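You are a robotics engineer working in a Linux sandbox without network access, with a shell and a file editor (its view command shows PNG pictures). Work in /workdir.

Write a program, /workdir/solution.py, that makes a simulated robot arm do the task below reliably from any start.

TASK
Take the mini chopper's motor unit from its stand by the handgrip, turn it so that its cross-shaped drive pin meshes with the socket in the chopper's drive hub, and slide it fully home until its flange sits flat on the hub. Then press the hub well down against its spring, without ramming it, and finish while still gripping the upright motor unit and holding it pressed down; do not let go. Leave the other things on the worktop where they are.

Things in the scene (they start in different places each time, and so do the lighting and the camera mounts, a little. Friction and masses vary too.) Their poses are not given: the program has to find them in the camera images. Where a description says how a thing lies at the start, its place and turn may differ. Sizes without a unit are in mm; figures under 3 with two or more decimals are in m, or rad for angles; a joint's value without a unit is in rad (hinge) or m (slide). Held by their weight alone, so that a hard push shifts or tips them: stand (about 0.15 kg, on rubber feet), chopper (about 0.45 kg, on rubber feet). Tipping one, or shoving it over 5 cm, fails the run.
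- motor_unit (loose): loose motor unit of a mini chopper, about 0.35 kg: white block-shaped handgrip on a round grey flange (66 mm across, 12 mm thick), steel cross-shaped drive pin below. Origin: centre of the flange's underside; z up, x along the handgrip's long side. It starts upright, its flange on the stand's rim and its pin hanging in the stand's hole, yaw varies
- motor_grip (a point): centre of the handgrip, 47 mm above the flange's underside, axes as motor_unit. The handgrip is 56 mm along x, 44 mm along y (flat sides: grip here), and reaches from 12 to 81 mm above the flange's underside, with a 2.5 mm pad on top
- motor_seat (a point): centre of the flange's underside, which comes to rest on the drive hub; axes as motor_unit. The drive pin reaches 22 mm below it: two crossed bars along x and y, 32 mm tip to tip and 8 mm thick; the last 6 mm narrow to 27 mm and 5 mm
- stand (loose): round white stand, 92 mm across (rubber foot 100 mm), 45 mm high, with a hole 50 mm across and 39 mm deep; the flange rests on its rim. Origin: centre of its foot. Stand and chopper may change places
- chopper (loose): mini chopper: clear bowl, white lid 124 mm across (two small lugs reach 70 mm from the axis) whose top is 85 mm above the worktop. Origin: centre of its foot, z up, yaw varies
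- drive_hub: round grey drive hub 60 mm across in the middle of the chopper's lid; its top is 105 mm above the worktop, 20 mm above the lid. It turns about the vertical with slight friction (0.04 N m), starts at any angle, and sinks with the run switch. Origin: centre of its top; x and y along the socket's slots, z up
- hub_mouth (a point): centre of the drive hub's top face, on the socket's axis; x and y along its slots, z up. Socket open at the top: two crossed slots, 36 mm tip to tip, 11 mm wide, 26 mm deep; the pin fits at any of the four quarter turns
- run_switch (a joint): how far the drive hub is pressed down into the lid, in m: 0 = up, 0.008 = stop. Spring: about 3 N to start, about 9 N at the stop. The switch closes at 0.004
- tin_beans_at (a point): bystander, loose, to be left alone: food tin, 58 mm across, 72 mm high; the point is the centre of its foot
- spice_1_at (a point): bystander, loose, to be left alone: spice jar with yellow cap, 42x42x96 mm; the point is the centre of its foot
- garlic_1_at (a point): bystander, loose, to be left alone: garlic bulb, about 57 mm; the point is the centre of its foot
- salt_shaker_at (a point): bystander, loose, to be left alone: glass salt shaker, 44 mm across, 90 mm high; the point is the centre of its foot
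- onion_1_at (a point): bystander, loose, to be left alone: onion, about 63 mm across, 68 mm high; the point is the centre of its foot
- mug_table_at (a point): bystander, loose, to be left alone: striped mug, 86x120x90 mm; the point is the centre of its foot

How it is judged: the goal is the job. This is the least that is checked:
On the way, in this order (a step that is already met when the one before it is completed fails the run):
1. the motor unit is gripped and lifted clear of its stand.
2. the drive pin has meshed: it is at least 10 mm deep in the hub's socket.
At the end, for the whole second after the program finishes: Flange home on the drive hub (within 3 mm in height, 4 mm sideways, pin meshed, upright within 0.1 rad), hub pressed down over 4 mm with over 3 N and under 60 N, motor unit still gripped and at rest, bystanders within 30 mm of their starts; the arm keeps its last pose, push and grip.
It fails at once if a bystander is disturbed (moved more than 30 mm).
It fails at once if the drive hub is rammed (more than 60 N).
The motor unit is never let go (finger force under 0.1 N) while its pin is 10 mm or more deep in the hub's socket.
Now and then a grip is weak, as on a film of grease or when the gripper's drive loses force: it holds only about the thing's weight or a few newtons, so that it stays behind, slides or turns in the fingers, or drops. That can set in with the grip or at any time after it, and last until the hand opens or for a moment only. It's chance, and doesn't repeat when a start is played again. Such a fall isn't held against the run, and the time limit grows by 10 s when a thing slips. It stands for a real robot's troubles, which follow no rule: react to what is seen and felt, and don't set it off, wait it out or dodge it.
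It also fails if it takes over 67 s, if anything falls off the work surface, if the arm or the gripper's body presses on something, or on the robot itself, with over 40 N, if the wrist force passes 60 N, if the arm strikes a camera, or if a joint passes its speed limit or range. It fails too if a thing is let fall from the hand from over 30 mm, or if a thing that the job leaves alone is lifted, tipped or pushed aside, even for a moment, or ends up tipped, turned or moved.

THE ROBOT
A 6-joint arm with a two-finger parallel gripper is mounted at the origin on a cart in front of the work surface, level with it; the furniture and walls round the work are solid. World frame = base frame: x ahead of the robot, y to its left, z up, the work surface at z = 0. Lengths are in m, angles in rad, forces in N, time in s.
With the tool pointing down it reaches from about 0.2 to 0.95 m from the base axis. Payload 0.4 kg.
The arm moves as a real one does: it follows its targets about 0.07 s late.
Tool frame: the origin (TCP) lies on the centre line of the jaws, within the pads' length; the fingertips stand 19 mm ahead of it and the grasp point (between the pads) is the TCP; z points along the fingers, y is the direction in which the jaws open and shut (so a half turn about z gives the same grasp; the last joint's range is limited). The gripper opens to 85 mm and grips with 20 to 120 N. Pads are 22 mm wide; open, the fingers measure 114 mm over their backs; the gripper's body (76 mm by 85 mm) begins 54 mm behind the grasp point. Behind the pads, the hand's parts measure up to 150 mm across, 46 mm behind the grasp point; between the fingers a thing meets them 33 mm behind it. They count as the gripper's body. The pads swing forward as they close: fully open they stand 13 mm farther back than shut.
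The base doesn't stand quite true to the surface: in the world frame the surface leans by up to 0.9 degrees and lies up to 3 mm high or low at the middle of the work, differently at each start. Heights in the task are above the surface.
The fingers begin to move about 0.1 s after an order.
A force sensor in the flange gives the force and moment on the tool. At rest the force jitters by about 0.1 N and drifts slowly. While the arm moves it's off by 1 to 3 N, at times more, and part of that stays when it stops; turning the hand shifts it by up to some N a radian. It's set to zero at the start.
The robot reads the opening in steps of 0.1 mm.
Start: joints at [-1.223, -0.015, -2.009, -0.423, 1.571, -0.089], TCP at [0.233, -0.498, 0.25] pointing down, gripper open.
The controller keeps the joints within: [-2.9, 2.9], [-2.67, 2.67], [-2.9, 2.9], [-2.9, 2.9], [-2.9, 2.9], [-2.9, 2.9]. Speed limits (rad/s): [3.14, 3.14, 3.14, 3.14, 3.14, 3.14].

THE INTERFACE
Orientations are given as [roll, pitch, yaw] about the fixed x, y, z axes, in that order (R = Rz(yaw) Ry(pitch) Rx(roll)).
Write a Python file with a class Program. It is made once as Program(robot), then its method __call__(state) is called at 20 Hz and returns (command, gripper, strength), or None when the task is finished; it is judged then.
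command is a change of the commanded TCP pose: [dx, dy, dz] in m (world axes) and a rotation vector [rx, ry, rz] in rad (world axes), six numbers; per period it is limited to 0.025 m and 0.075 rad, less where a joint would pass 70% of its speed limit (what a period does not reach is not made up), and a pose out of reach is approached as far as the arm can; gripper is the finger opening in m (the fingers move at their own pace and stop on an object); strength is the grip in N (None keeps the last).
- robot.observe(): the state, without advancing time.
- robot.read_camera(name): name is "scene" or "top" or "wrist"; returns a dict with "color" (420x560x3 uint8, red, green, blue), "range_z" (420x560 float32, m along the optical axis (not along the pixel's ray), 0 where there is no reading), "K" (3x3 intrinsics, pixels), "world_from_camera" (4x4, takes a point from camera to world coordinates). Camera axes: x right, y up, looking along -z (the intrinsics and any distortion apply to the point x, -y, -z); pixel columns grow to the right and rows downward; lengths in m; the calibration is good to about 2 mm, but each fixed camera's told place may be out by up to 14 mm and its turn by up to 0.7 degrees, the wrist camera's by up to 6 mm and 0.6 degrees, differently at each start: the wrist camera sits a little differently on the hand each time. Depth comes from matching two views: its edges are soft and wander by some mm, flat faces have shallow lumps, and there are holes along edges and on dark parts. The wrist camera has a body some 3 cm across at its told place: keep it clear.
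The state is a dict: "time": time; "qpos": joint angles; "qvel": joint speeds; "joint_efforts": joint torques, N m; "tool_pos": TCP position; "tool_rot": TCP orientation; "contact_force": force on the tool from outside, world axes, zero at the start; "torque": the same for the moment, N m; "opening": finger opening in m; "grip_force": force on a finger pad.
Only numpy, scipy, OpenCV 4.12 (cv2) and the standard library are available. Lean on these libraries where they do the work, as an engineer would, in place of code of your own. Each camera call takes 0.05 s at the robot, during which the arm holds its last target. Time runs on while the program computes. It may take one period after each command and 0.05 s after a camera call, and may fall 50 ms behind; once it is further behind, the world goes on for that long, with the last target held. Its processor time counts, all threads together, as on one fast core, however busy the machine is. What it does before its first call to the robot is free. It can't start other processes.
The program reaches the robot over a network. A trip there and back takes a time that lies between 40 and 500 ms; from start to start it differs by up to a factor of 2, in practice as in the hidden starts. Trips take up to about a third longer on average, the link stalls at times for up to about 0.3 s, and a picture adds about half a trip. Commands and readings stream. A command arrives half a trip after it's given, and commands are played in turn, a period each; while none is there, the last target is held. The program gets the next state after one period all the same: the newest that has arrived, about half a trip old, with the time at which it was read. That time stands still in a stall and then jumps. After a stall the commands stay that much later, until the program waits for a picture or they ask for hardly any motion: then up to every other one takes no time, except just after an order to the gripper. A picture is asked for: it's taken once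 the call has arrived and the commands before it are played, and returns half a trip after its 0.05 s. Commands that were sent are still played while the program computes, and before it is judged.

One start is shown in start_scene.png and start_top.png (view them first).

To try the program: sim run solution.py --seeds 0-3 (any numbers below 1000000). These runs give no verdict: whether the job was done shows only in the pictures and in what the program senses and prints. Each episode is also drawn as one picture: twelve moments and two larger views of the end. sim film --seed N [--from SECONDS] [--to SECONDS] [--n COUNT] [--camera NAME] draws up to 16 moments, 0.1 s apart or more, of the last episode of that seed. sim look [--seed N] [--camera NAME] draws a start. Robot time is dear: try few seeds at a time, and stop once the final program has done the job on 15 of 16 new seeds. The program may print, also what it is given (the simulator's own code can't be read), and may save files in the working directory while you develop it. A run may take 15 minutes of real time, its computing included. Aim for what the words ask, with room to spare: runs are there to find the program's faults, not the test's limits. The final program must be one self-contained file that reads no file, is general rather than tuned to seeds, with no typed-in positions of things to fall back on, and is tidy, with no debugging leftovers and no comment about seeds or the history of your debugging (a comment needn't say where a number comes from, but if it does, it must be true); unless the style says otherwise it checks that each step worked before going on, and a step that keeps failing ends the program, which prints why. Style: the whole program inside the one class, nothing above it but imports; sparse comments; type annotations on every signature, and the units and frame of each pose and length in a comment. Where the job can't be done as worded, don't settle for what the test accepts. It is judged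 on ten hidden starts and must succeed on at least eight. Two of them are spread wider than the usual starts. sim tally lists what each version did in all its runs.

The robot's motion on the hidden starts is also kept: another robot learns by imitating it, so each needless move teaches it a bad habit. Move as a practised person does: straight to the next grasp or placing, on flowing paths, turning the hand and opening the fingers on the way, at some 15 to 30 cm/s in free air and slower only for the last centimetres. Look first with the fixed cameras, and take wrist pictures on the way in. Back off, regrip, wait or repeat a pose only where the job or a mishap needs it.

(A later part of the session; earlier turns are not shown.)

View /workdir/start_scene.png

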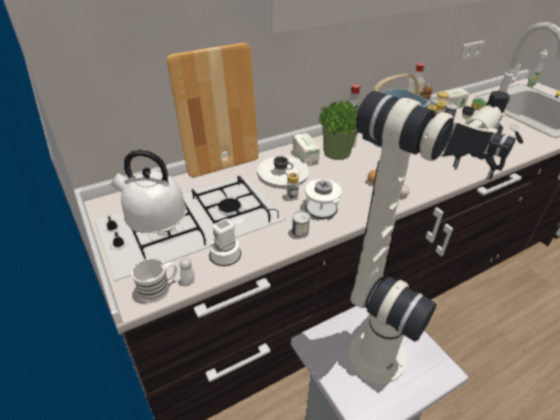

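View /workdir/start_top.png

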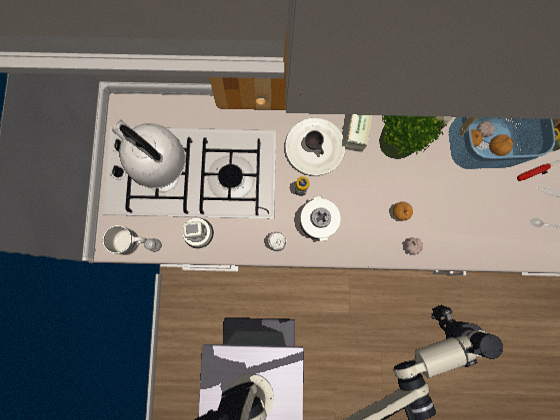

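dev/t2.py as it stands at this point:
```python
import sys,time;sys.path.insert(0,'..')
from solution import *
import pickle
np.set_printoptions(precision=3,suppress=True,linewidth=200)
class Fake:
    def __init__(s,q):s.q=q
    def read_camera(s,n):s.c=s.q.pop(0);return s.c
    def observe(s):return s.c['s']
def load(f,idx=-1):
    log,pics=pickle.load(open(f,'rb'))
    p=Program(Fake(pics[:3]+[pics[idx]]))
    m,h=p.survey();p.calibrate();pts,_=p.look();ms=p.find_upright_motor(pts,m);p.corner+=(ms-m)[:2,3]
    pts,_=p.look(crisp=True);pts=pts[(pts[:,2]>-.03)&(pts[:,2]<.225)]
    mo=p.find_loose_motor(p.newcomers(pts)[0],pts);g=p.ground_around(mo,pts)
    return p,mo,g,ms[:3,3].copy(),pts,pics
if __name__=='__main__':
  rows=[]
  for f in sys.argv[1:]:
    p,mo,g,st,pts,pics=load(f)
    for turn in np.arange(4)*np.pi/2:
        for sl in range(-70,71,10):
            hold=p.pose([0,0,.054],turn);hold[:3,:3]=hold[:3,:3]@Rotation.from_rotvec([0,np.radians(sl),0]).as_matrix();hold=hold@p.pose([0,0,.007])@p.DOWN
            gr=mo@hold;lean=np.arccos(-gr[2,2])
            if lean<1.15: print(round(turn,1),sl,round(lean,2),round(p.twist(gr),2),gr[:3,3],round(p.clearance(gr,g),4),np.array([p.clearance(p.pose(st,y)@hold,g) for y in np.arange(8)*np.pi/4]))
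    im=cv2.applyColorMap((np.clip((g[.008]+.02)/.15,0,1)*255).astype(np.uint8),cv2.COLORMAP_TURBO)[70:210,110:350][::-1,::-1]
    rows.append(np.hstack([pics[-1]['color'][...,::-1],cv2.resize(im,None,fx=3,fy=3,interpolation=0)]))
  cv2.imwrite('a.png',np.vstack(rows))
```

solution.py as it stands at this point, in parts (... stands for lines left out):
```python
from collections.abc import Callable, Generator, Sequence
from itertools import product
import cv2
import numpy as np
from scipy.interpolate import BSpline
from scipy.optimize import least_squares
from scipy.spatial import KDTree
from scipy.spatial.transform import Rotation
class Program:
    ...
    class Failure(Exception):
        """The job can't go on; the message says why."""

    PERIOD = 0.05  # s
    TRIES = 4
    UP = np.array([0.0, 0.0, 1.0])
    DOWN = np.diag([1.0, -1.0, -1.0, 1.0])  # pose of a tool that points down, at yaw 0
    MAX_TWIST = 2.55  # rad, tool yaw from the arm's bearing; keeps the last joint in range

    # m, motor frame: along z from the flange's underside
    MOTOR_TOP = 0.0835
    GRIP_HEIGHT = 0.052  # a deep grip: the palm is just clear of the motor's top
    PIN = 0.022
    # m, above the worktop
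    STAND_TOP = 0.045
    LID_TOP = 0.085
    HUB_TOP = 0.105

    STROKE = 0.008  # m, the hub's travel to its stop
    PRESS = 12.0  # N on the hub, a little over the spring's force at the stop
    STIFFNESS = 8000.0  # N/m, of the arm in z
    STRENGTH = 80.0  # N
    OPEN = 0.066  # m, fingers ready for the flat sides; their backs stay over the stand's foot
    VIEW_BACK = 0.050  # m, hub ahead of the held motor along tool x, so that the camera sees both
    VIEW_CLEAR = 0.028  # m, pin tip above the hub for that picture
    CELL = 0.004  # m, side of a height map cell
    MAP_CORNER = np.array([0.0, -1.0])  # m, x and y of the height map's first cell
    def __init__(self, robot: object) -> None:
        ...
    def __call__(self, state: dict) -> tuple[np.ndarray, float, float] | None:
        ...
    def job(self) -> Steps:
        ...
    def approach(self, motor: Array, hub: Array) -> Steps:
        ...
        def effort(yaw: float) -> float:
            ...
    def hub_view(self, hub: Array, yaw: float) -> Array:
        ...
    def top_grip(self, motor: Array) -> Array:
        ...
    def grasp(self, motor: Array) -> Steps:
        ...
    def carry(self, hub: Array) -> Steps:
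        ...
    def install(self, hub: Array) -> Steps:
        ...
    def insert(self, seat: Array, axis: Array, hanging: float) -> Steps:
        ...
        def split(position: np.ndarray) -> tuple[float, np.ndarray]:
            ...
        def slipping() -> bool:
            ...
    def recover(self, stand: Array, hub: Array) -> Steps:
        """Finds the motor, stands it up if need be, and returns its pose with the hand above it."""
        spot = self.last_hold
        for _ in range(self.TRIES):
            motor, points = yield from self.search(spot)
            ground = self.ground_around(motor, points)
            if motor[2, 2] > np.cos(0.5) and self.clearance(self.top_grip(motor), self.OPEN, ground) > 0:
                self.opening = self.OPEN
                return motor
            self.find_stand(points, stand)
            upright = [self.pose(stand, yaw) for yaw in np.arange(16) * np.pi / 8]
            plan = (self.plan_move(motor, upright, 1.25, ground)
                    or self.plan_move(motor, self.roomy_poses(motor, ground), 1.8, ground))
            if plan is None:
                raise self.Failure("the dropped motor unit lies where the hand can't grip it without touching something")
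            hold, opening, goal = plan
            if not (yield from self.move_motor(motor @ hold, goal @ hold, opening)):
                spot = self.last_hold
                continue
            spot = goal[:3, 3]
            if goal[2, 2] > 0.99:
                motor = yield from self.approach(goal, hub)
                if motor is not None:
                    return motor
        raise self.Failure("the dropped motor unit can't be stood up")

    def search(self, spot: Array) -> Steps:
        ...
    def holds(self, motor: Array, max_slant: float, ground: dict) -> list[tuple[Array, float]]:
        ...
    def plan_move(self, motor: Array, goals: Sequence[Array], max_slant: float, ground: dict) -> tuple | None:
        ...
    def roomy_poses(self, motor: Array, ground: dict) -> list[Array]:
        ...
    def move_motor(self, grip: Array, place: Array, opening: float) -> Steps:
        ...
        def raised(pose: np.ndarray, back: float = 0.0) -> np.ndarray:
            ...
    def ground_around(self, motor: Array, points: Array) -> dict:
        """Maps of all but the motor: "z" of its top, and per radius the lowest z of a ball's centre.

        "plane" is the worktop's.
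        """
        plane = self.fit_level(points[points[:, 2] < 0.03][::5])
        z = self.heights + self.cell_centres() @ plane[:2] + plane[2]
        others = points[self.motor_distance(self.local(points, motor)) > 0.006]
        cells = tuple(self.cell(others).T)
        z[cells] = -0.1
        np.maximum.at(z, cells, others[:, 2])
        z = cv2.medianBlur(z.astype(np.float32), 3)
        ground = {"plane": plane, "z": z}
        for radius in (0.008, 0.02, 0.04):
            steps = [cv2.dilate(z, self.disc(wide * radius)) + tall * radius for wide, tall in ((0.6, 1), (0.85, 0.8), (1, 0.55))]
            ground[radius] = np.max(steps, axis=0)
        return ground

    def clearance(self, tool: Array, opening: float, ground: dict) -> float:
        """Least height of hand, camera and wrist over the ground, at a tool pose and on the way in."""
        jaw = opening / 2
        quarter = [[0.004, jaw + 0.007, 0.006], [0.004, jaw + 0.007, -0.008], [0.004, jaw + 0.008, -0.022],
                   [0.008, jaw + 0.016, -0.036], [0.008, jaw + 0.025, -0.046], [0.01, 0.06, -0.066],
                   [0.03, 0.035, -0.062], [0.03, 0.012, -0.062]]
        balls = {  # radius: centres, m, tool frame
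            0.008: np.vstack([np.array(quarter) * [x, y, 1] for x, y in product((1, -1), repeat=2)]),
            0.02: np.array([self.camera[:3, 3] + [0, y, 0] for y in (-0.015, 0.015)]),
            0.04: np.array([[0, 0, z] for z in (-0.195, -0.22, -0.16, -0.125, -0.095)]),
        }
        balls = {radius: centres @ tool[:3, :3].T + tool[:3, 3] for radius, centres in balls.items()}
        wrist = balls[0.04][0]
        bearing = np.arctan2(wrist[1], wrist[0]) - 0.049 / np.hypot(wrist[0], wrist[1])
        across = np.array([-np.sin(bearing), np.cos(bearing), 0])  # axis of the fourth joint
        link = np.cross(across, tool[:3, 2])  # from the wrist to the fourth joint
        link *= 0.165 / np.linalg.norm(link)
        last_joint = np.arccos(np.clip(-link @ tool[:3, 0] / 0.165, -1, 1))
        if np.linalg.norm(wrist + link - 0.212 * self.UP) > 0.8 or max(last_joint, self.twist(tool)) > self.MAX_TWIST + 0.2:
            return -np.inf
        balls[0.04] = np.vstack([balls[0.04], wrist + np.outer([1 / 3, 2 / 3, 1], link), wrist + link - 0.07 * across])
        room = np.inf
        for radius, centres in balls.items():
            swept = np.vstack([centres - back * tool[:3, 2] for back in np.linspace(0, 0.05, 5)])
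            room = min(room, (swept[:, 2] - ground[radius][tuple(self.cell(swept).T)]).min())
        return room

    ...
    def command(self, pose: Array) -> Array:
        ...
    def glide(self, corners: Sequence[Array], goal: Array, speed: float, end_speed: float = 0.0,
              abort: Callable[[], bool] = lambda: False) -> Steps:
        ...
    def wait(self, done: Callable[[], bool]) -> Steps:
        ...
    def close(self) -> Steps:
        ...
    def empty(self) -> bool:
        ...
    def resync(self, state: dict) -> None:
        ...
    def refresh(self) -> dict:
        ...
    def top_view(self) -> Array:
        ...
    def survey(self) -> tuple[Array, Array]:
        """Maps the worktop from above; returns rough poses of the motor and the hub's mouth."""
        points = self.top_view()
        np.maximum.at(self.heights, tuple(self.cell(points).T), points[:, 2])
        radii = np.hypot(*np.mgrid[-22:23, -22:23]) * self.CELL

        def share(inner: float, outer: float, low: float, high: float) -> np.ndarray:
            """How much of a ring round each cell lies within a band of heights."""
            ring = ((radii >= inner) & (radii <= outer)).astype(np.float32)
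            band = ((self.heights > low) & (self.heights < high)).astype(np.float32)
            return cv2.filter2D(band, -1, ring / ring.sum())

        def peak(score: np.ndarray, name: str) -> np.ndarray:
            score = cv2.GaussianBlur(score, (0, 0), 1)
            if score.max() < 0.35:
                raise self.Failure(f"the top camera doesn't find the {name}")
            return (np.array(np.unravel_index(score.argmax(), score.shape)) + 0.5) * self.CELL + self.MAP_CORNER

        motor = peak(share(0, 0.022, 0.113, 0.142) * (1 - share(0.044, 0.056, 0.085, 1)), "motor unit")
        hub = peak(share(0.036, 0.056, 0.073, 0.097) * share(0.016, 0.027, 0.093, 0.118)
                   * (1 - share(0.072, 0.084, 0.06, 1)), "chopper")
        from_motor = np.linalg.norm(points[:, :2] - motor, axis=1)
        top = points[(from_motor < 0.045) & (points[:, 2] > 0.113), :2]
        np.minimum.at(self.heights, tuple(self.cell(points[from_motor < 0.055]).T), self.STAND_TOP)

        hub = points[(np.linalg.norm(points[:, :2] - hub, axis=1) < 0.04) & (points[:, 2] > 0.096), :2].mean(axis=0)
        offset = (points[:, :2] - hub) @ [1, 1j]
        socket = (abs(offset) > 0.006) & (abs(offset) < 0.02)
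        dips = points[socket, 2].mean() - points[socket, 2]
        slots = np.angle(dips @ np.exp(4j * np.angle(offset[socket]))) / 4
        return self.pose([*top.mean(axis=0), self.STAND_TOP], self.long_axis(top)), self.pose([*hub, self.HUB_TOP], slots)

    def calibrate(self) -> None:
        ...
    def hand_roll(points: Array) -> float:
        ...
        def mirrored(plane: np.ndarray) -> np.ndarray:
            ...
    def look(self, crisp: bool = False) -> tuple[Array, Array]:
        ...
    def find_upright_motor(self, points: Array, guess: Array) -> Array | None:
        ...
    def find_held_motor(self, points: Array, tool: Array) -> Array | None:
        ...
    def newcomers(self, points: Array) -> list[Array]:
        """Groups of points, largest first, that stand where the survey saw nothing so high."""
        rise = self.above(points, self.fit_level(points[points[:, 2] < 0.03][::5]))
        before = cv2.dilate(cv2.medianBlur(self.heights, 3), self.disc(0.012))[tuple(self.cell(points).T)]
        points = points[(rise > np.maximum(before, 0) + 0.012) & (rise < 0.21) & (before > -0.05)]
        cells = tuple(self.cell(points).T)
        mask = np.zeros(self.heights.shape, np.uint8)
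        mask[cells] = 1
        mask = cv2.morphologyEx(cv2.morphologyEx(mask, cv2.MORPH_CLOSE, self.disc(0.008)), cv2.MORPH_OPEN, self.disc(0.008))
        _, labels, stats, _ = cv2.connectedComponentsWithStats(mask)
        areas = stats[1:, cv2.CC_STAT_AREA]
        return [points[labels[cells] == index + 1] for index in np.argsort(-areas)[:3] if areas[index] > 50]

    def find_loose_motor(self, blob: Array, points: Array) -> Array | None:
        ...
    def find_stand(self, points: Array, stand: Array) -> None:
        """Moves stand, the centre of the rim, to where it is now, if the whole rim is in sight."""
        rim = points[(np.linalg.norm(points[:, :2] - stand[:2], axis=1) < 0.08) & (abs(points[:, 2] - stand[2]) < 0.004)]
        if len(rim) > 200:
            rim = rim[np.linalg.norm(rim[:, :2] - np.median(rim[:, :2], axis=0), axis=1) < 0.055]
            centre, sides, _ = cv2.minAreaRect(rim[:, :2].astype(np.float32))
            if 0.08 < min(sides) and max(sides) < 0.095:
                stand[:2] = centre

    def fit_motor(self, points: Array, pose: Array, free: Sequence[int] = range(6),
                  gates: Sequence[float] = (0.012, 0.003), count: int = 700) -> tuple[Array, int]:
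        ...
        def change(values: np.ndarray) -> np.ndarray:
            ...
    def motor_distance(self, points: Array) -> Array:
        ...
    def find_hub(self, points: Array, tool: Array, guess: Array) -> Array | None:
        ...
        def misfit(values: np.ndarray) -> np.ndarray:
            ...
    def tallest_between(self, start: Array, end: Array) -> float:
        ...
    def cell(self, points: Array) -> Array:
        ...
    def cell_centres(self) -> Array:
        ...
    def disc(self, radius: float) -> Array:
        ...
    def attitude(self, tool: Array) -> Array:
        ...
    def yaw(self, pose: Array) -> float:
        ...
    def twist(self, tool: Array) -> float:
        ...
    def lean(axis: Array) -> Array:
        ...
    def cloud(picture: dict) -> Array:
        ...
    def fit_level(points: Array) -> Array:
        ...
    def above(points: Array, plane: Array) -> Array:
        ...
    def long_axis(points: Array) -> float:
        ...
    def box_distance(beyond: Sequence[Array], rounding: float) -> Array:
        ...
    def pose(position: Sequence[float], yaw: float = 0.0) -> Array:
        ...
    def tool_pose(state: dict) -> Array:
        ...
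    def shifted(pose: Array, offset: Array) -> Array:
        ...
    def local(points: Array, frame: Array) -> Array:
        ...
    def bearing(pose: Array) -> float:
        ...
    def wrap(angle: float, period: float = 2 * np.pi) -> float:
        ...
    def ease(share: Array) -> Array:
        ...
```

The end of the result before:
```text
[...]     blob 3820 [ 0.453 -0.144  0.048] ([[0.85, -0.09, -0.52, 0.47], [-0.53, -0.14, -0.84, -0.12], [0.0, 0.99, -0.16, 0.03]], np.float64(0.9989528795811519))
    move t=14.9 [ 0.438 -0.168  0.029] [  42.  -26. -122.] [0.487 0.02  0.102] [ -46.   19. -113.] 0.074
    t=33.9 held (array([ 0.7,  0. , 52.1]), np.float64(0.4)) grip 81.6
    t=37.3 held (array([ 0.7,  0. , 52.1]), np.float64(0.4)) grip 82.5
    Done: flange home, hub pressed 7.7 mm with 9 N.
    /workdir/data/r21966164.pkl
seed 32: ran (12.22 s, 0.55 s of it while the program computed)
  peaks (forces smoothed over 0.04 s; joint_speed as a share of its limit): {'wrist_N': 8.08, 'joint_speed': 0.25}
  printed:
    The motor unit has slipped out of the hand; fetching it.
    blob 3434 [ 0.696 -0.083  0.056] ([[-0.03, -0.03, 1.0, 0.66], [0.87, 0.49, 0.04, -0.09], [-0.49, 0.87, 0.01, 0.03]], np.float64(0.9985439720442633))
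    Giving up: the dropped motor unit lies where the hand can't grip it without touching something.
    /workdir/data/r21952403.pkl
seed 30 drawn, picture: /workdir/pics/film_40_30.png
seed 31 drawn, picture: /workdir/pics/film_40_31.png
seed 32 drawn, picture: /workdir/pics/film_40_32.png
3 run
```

```bash
cd /workdir; cat > dev/ed4.py <<'E'
s=open('solution.py').read()
def rep(a,b):
    global s
    assert s.count(a)==1,(s.count(a),a)
    s=s.replace(a,b)
rep("the dropped motor unit lies where the hand can't grip it without touching something","the dropped motor unit can't be gripped without touching something else")
rep('''            steps = [cv2.dilate(z, self.disc(wide * radius)) + tall * radius for wide, tall in ((0.6, 1), (0.85, 0.8), (1, 0.55))]
            ground[radius] = np.max(steps, axis=0)
''','''            ground[radius] = np.max([cv2.dilate(z, self.disc(wide * radius)) + tall * radius
                                     for wide, tall in ((0.6, 1), (0.85, 0.8), (1, 0.55))], axis=0)
''')
rep('''        bearing = np.arctan2(wrist[1], wrist[0]) - 0.049 / np.hypot(wrist[0], wrist[1])
''','''        bearing = np.arctan2(wrist[1], wrist[0]) - self.WRIST_ASIDE / np.hypot(wrist[0], wrist[1])
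''')
rep('''        link = np.cross(across, tool[:3, 2])  # from the wrist to the fourth joint
        link *= 0.165 / np.linalg.norm(link)
        last_joint = np.arccos(np.clip(-link @ tool[:3, 0] / 0.165, -1, 1))
        if np.linalg.norm(wrist + link - 0.212 * self.UP) > 0.8 or max(last_joint, self.twist(tool)) > self.MAX_TWIST + 0.2:
''','''        link = np.cross(across, tool[:3, 2])
        link *= self.WRIST_LINK / np.linalg.norm(link)
        last_joint = np.arccos(np.clip(-link @ tool[:3, 0] / self.WRIST_LINK, -1, 1))
        too_far = np.linalg.norm(wrist + link - self.SHOULDER) > 0.8
        if too_far or max(last_joint, self.twist(tool)) > self.MAX_TWIST + 0.2:
''')
rep("(-0.195, -0.22,","(-self.WRIST_BACK, -0.22,")
rep("        quarter = [[0.004,","        # m, tool frame: one quarter of fingers, linkage and the body's front\n        quarter = [[0.004,")
rep('''last joint in range

''','''last joint in range
    SHOULDER = np.array([0.0, 0.0, 0.212])  # m
    WRIST_BACK = 0.195  # m, tool frame: from the TCP back to the fifth joint's axis
    WRIST_LINK = 0.165  # m, from there to the fourth joint's axis
    WRIST_ASIDE = 0.049  # m, wrist to the left of the arm's plane

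''')
rep('''        return self.pose([*top.mean(axis=0), self.STAND_TOP], self.long_axis(top)), self.pose([*hub, self.HUB_TOP], slots)
''','''        motor = self.pose([*top.mean(axis=0), self.STAND_TOP], self.long_axis(top))
        return motor, self.pose([*hub, self.HUB_TOP], slots)
''')
rep('''        mask = cv2.morphologyEx(cv2.morphologyEx(mask, cv2.MORPH_CLOSE, self.disc(0.008)), cv2.MORPH_OPEN, self.disc(0.008))
''','''        for operation in (cv2.MORPH_CLOSE, cv2.MORPH_OPEN):
            mask = cv2.morphologyEx(mask, operation, self.disc(0.008))
''')
rep('''        rim = points[(np.linalg.norm(points[:, :2] - stand[:2], axis=1) < 0.08) & (abs(points[:, 2] - stand[2]) < 0.004)]
''','''        near = points[np.linalg.norm(points[:, :2] - stand[:2], axis=1) < 0.08]
        rim = near[abs(near[:, 2] - stand[2]) < 0.004]
''')
open('solution.py','w').write(s)
E
python3 dev/ed4.py; awk 'length>120{print FNR}' solution.py; cd dev; python3 - <<'E'
from t2 import *
log,pics=pickle.load(open('../data/r21966164.pkl','rb'))
idx=[i for i,c in enumerate(pics) if c['name']=='wrist' and log[c['i']-1][2].startswith('recover/search')][-1]
p=Program(Fake(pics[:3]+[pics[idx]]));m,h=p.survey();p.calibrate();pts,_=p.look();ms=p.find_upright_motor(pts,m);p.top_error=(ms-m)[:3,3]
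pts,_=p.look(crisp=True);pts=pts[(pts[:,2]>-.03)&(pts[:,2]<.225)];mo=p.find_loose_motor(p.newcomers(pts)[0],pts);g=p.ground_around(mo,pts);st=ms[:3,3].copy();p.find_stand(pts,st)
x=p.plan_move(mo,[p.pose(st,y) for y in np.arange(16)*np.pi/8],1.25,g);print((mo@x[0])[:3,3],x[1],st,len(p.roomy_poses(mo,g)))
E
cd ..; sim run solution.py --seeds 200-207
```

```text
[ 0.438 -0.168  0.029] 0.074 [0.485 0.015 0.045] 3
seed 200: ran (14.99 s, 0.56 s of it while the program computed)
  peaks (forces smoothed over 0.04 s; joint_speed as a share of its limit): {'wrist_N': 6.38, 'joint_speed': 0.25}
  printed:
    Done: flange home, hub pressed 7.8 mm with 10 N.
seed 201: ran (16.29 s, 0.6 s of it while the program computed)
  peaks (forces smoothed over 0.04 s; joint_speed as a share of its limit): {'wrist_N': 6.58, 'joint_speed': 0.23}
  printed:
    Done: flange home, hub pressed 7.6 mm with 9 N.
seed 202: ran (18.52 s, 1.01 s of it while the program computed)
  peaks (forces smoothed over 0.04 s; joint_speed as a share of its limit): {'wrist_N': 7.48, 'joint_speed': 0.34}
  printed:
    The motor unit has slipped out of the hand; fetching it.
    Done: flange home, hub pressed 7.5 mm with 11 N.
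seed 203: ran (13.02 s, 0.36 s of it while the program computed)
  peaks (forces smoothed over 0.04 s; joint_speed as a share of its limit): {'wrist_N': 7.11, 'joint_speed': 0.23}
  printed:
    Done: flange home, hub pressed 7.7 mm with 8 N.
seed 204: ran (14.75 s, 0.32 s of it while the program computed)
  peaks (forces smoothed over 0.04 s; joint_speed as a share of its limit): {'wrist_N': 7.29, 'joint_speed': 0.35}
  printed:
    Done: flange home, hub pressed 7.5 mm with 10 N.
seed 205: ran (14.52 s, 0.52 s of it while the program computed)
  peaks (forces smoothed over 0.04 s; joint_speed as a share of its limit): {'wrist_N': 9.83, 'joint_speed': 0.27}
  printed:
    Done: flange home, hub pressed 7.5 mm with 12 N.
seed 206: ran (15.52 s, 0.4 s of it while the program computed)
  peaks (forces smoothed over 0.04 s; joint_speed as a share of its limit): {'wrist_N': 7.0, 'joint_speed': 0.29}
  printed:
    Done: flange home, hub pressed 7.1 mm with 11 N.
seed 207: ran (15.91 s, 0.38 s of it while the program computed)
  peaks (forces smoothed over 0.04 s; joint_speed as a share of its limit): {'wrist_N': 7.97, 'joint_speed': 0.22}
  printed:
    Done: flange home, hub pressed 8.5 mm with 11 N.
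seed 200 drawn, picture: /workdir/pics/film_48_200.png
seed 201 drawn, picture: /workdir/pics/film_48_201.png
seed 202 drawn, picture: /workdir/pics/film_48_202.png
seed 203 drawn, picture: /workdir/pics/film_48_203.png
seed 204 drawn, picture: /workdir/pics/film_48_204.png
seed 205 drawn, picture: /workdir/pics/film_48_205.png
seed 206 drawn, picture: /workdir/pics/film_48_206.png
seed 207 drawn, picture: /workdir/pics/film_48_207.png
8 run
```

```bash
cd /workdir; sim run solution.py --seeds 208-215
```

View /workdir/pics/film_48_202.png

```text
seed 208: ran (15.48 s, 0.42 s of it while the program computed)
  peaks (forces smoothed over 0.04 s; joint_speed as a share of its limit): {'wrist_N': 7.04, 'joint_speed': 0.26}
  printed:
    Done: flange home, hub pressed 7.4 mm with 9 N.
seed 209: ran (13.97 s, 0.53 s of it while the program computed)
  peaks (forces smoothed over 0.04 s; joint_speed as a share of its limit): {'wrist_N': 6.94, 'joint_speed': 0.18}
  printed:
    Done: flange home, hub pressed 7.8 mm with 9 N.
seed 210: ran (13.55 s, 0.44 s of it while the program computed)
  peaks (forces smoothed over 0.04 s; joint_speed as a share of its limit): {'wrist_N': 7.11, 'joint_speed': 0.33}
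  printed:
    Done: flange home, hub pressed 8.1 mm with 9 N.
seed 211: ran (14.4 s, 0.48 s of it while the program computed)
  peaks (forces smoothed over 0.04 s; joint_speed as a share of its limit): {'wrist_N': 7.5, 'joint_speed': 0.35}
  printed:
    Done: flange home, hub pressed 7.6 mm with 11 N.
seed 212: ran (14.34 s, 0.31 s of it while the program computed)
  peaks (forces smoothed over 0.04 s; joint_speed as a share of its limit): {'wrist_N': 7.25, 'joint_speed': 0.23}
  printed:
    Done: flange home, hub pressed 7.6 mm with 11 N.
seed 213: ran (13.76 s, 0.42 s of it while the program computed)
  peaks (forces smoothed over 0.04 s; joint_speed as a share of its limit): {'wrist_N': 6.31, 'joint_speed': 0.23}
  printed:
    Done: flange home, hub pressed 7.7 mm with 9 N.
seed 214: ran (13.55 s, 0.33 s of it while the program computed)
  peaks (forces smoothed over 0.04 s; joint_speed as a share of its limit): {'wrist_N': 7.23, 'joint_speed': 0.41}
  printed:
    Done: flange home, hub pressed 7.3 mm with 9 N.
seed 215: ran (14.93 s, 0.54 s of it while the program computed)
  peaks (forces smoothed over 0.04 s; joint_speed as a share of its limit): {'wrist_N': 8.64, 'joint_speed': 0.29}
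  printed:
    Done: flange home, hub pressed 7.3 mm with 12 N.
seed 208 drawn, picture: /workdir/pics/film_56_208.png
seed 209 drawn, picture: /workdir/pics/film_56_209.png
seed 210 drawn, picture: /workdir/pics/film_56_210.png
seed 211 drawn, picture: /workdir/pics/film_56_211.png
seed 212 drawn, picture: /workdir/pics/film_56_212.png
seed 213 drawn, picture: /workdir/pics/film_56_213.png
seed 214 drawn, picture: /workdir/pics/film_56_214.png
seed 215 drawn, picture: /workdir/pics/film_56_215.png
8 run
```

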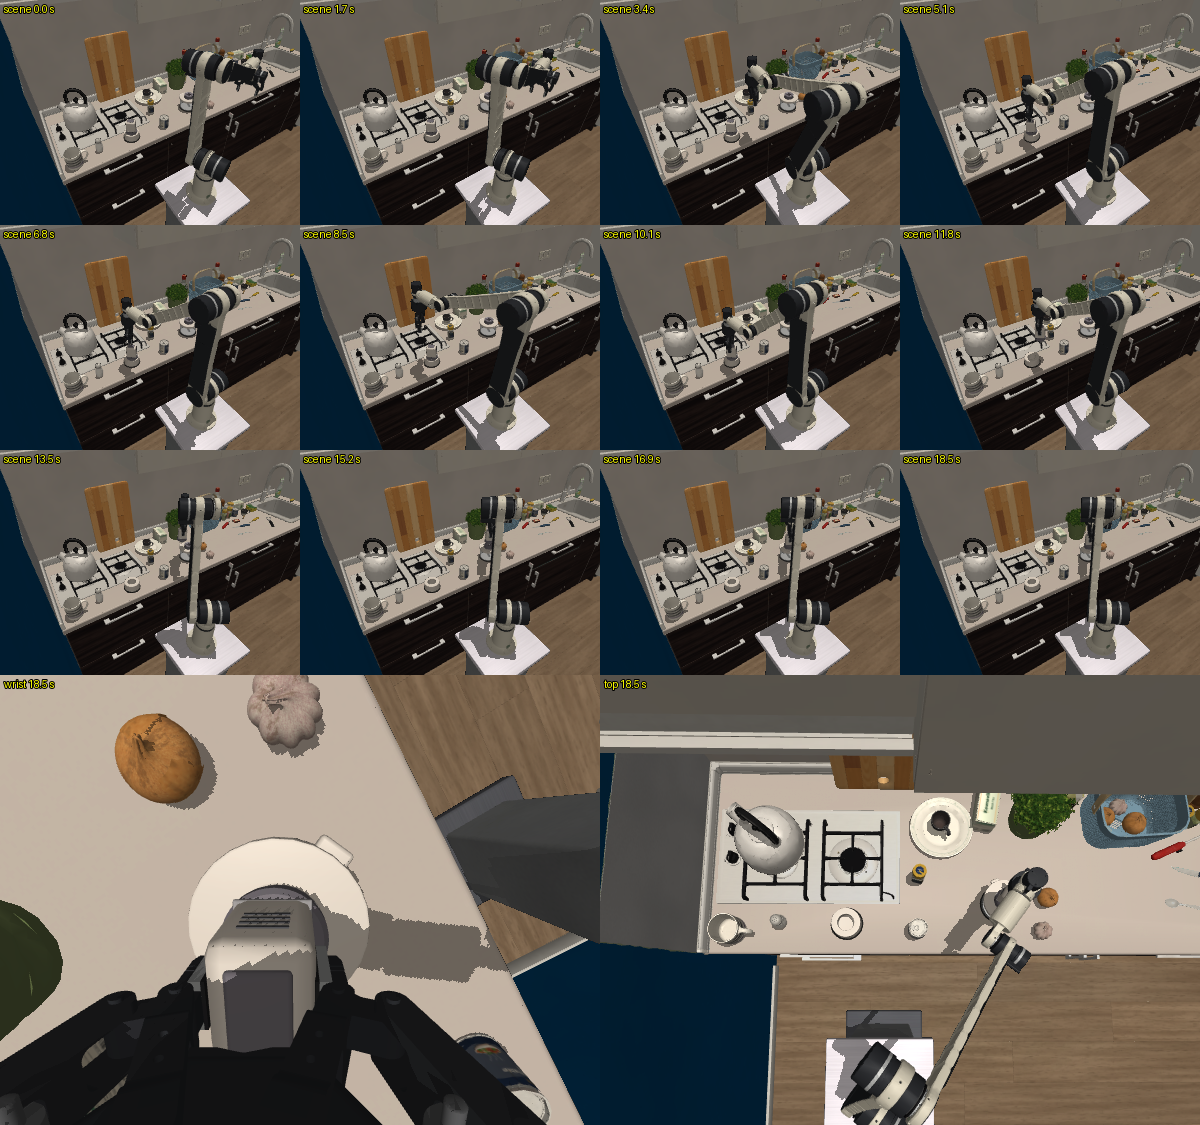

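```bash
cd /workdir; python3 - <<'E'
import cv2,glob,numpy as np
fs=sorted(glob.glob('pics/film_48_2*.png')+glob.glob('pics/film_56_2*.png'))
t=[np.hstack([cv2.resize(cv2.imread(f)[675:,100:500],(200,225)),cv2.imread(f)[775:1000,690:1090]]) for f in fs]
t+= [np.zeros_like(t[0])]*2
cv2.imwrite('dev/a.png',np.vstack([np.hstack(t[i:i+3]) for i in range(0,18,3)]))
E
sim tally | tail -25
```

View /workdir/dev/a.png

```text
version 1, dev/cap.py: 6 runs, on seeds 0-5; peak wrist force 1 N, highest fall 0 mm, largest shift of a thing to be left alone 1 mm
version 2, dev/proto.py: 5 runs, on seeds 0-4; peak wrist force 6 N, highest fall 0 mm, largest shift of a thing to be left alone 1 mm
version 3, dev/dbg.py: 4 runs, on seeds 0-3; peak wrist force 21 N, highest fall 0 mm, largest shift of a thing to be left alone 1 mm
version 4, dev/dbg.py: 3 runs, on seeds 10-12; peak wrist force 6 N, highest fall 116 mm, largest shift of a thing to be left alone 16 mm
version 5, dev/dbg.py: 5 runs, on seeds 10-14; peak wrist force 10 N, highest fall 590 mm, largest shift of a thing to be left alone 162 mm
version 6, dev/dbg.py: 3 runs, on seeds 20-22; peak wrist force 11 N, highest fall 0 mm, largest shift of a thing to be left alone 2 mm
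version 7, dev/dbg.py: 3 runs, on seeds 23-25; peak wrist force 22 N, highest fall 0 mm, largest shift of a thing to be left alone 1 mm
version 8, dev/dbg.py: 8 runs, on seeds 100-107; peak wrist force 8 N, highest fall 0 mm, largest shift of a thing to be left alone 1 mm
version 9, dev/dbg.py: 3 runs, on seeds 30-32; peak wrist force 9 N, highest fall 94 mm, largest shift of a thing to be left alone 14 mm
version 10, solution.py as it stands: 16 runs, on seeds 200-215; peak wrist force 10 N, highest fall 0 mm, largest shift of a thing to be left alone 2 mm
```

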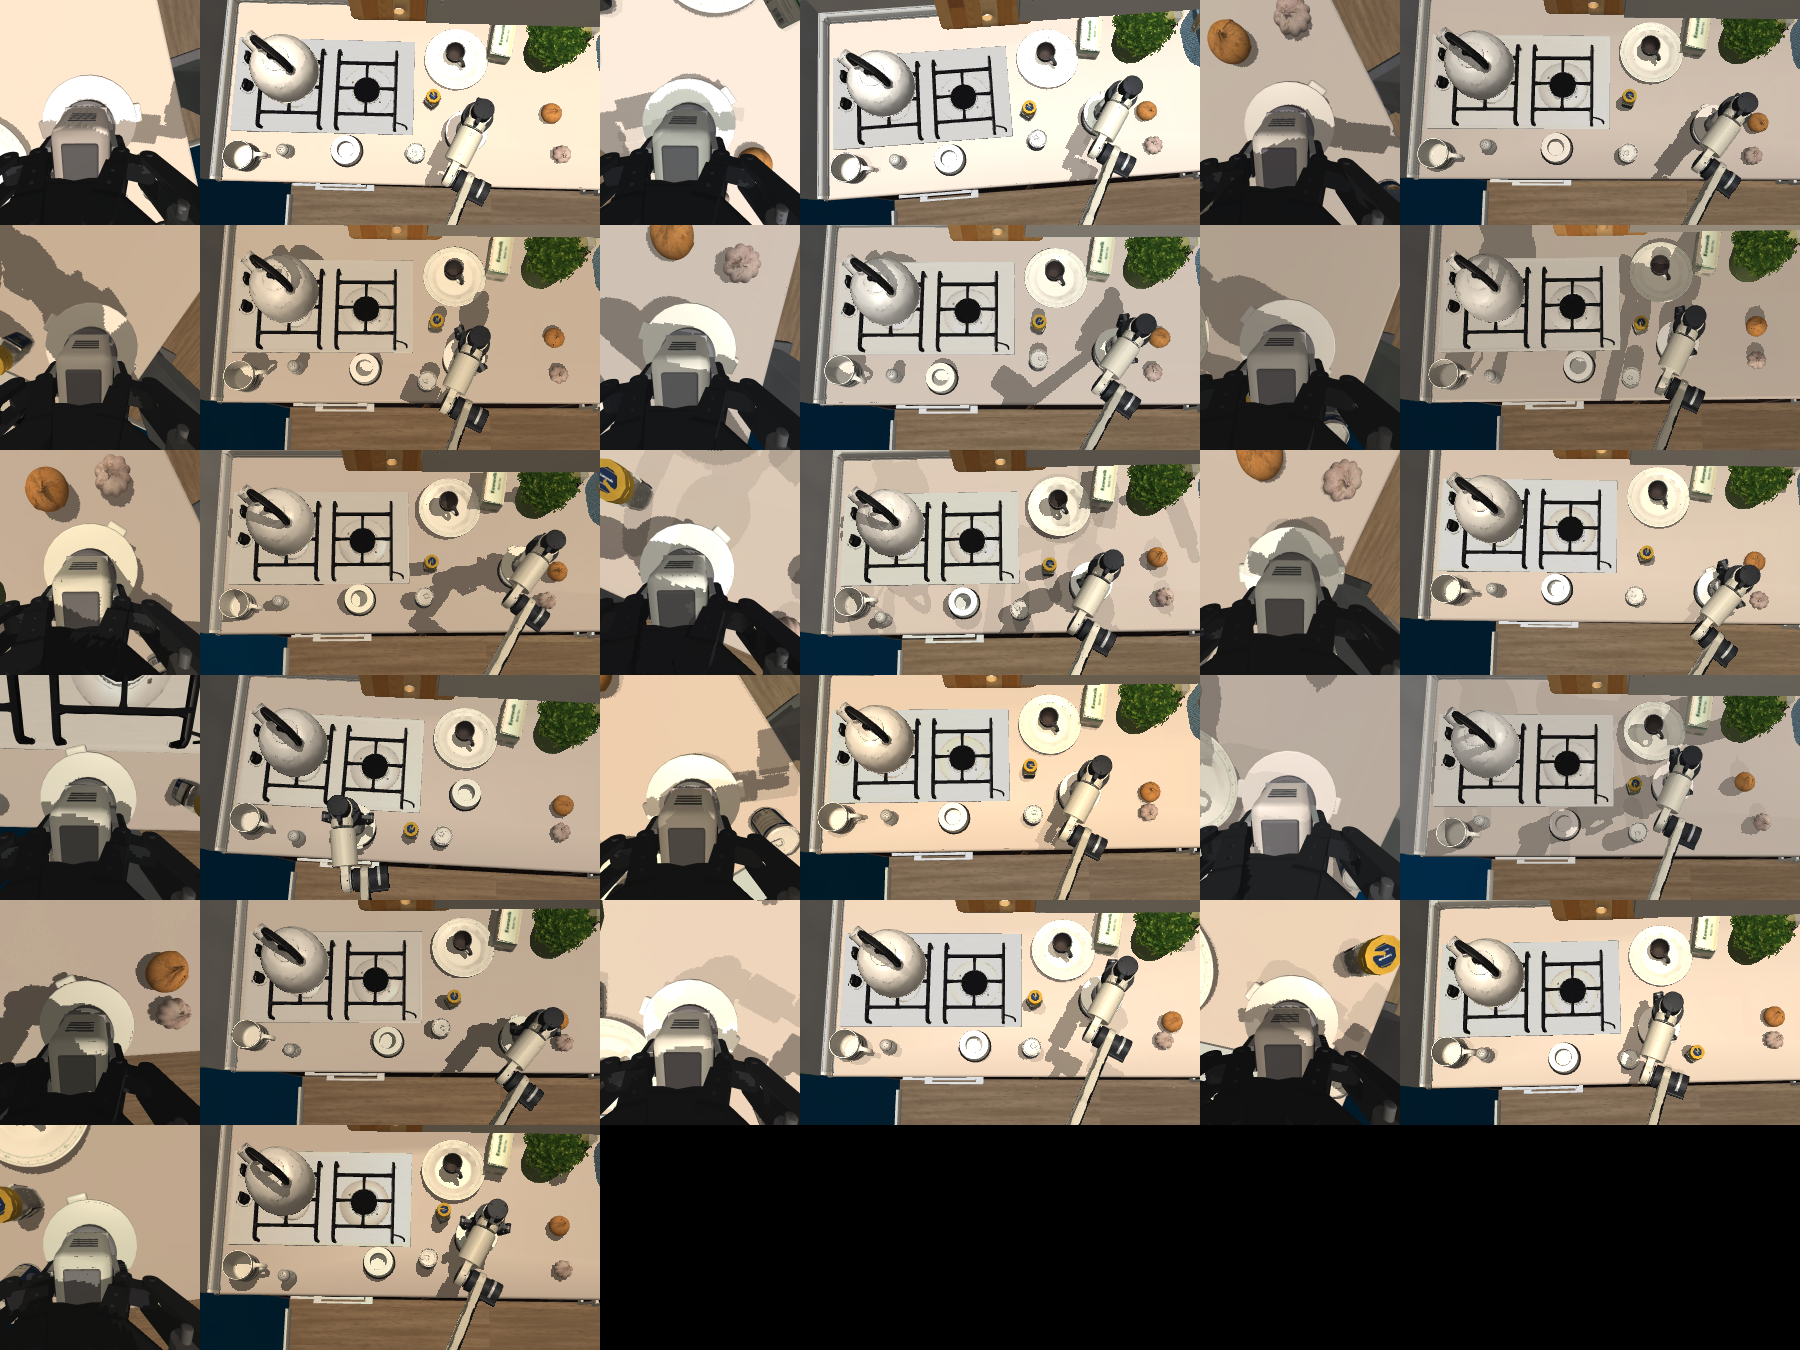

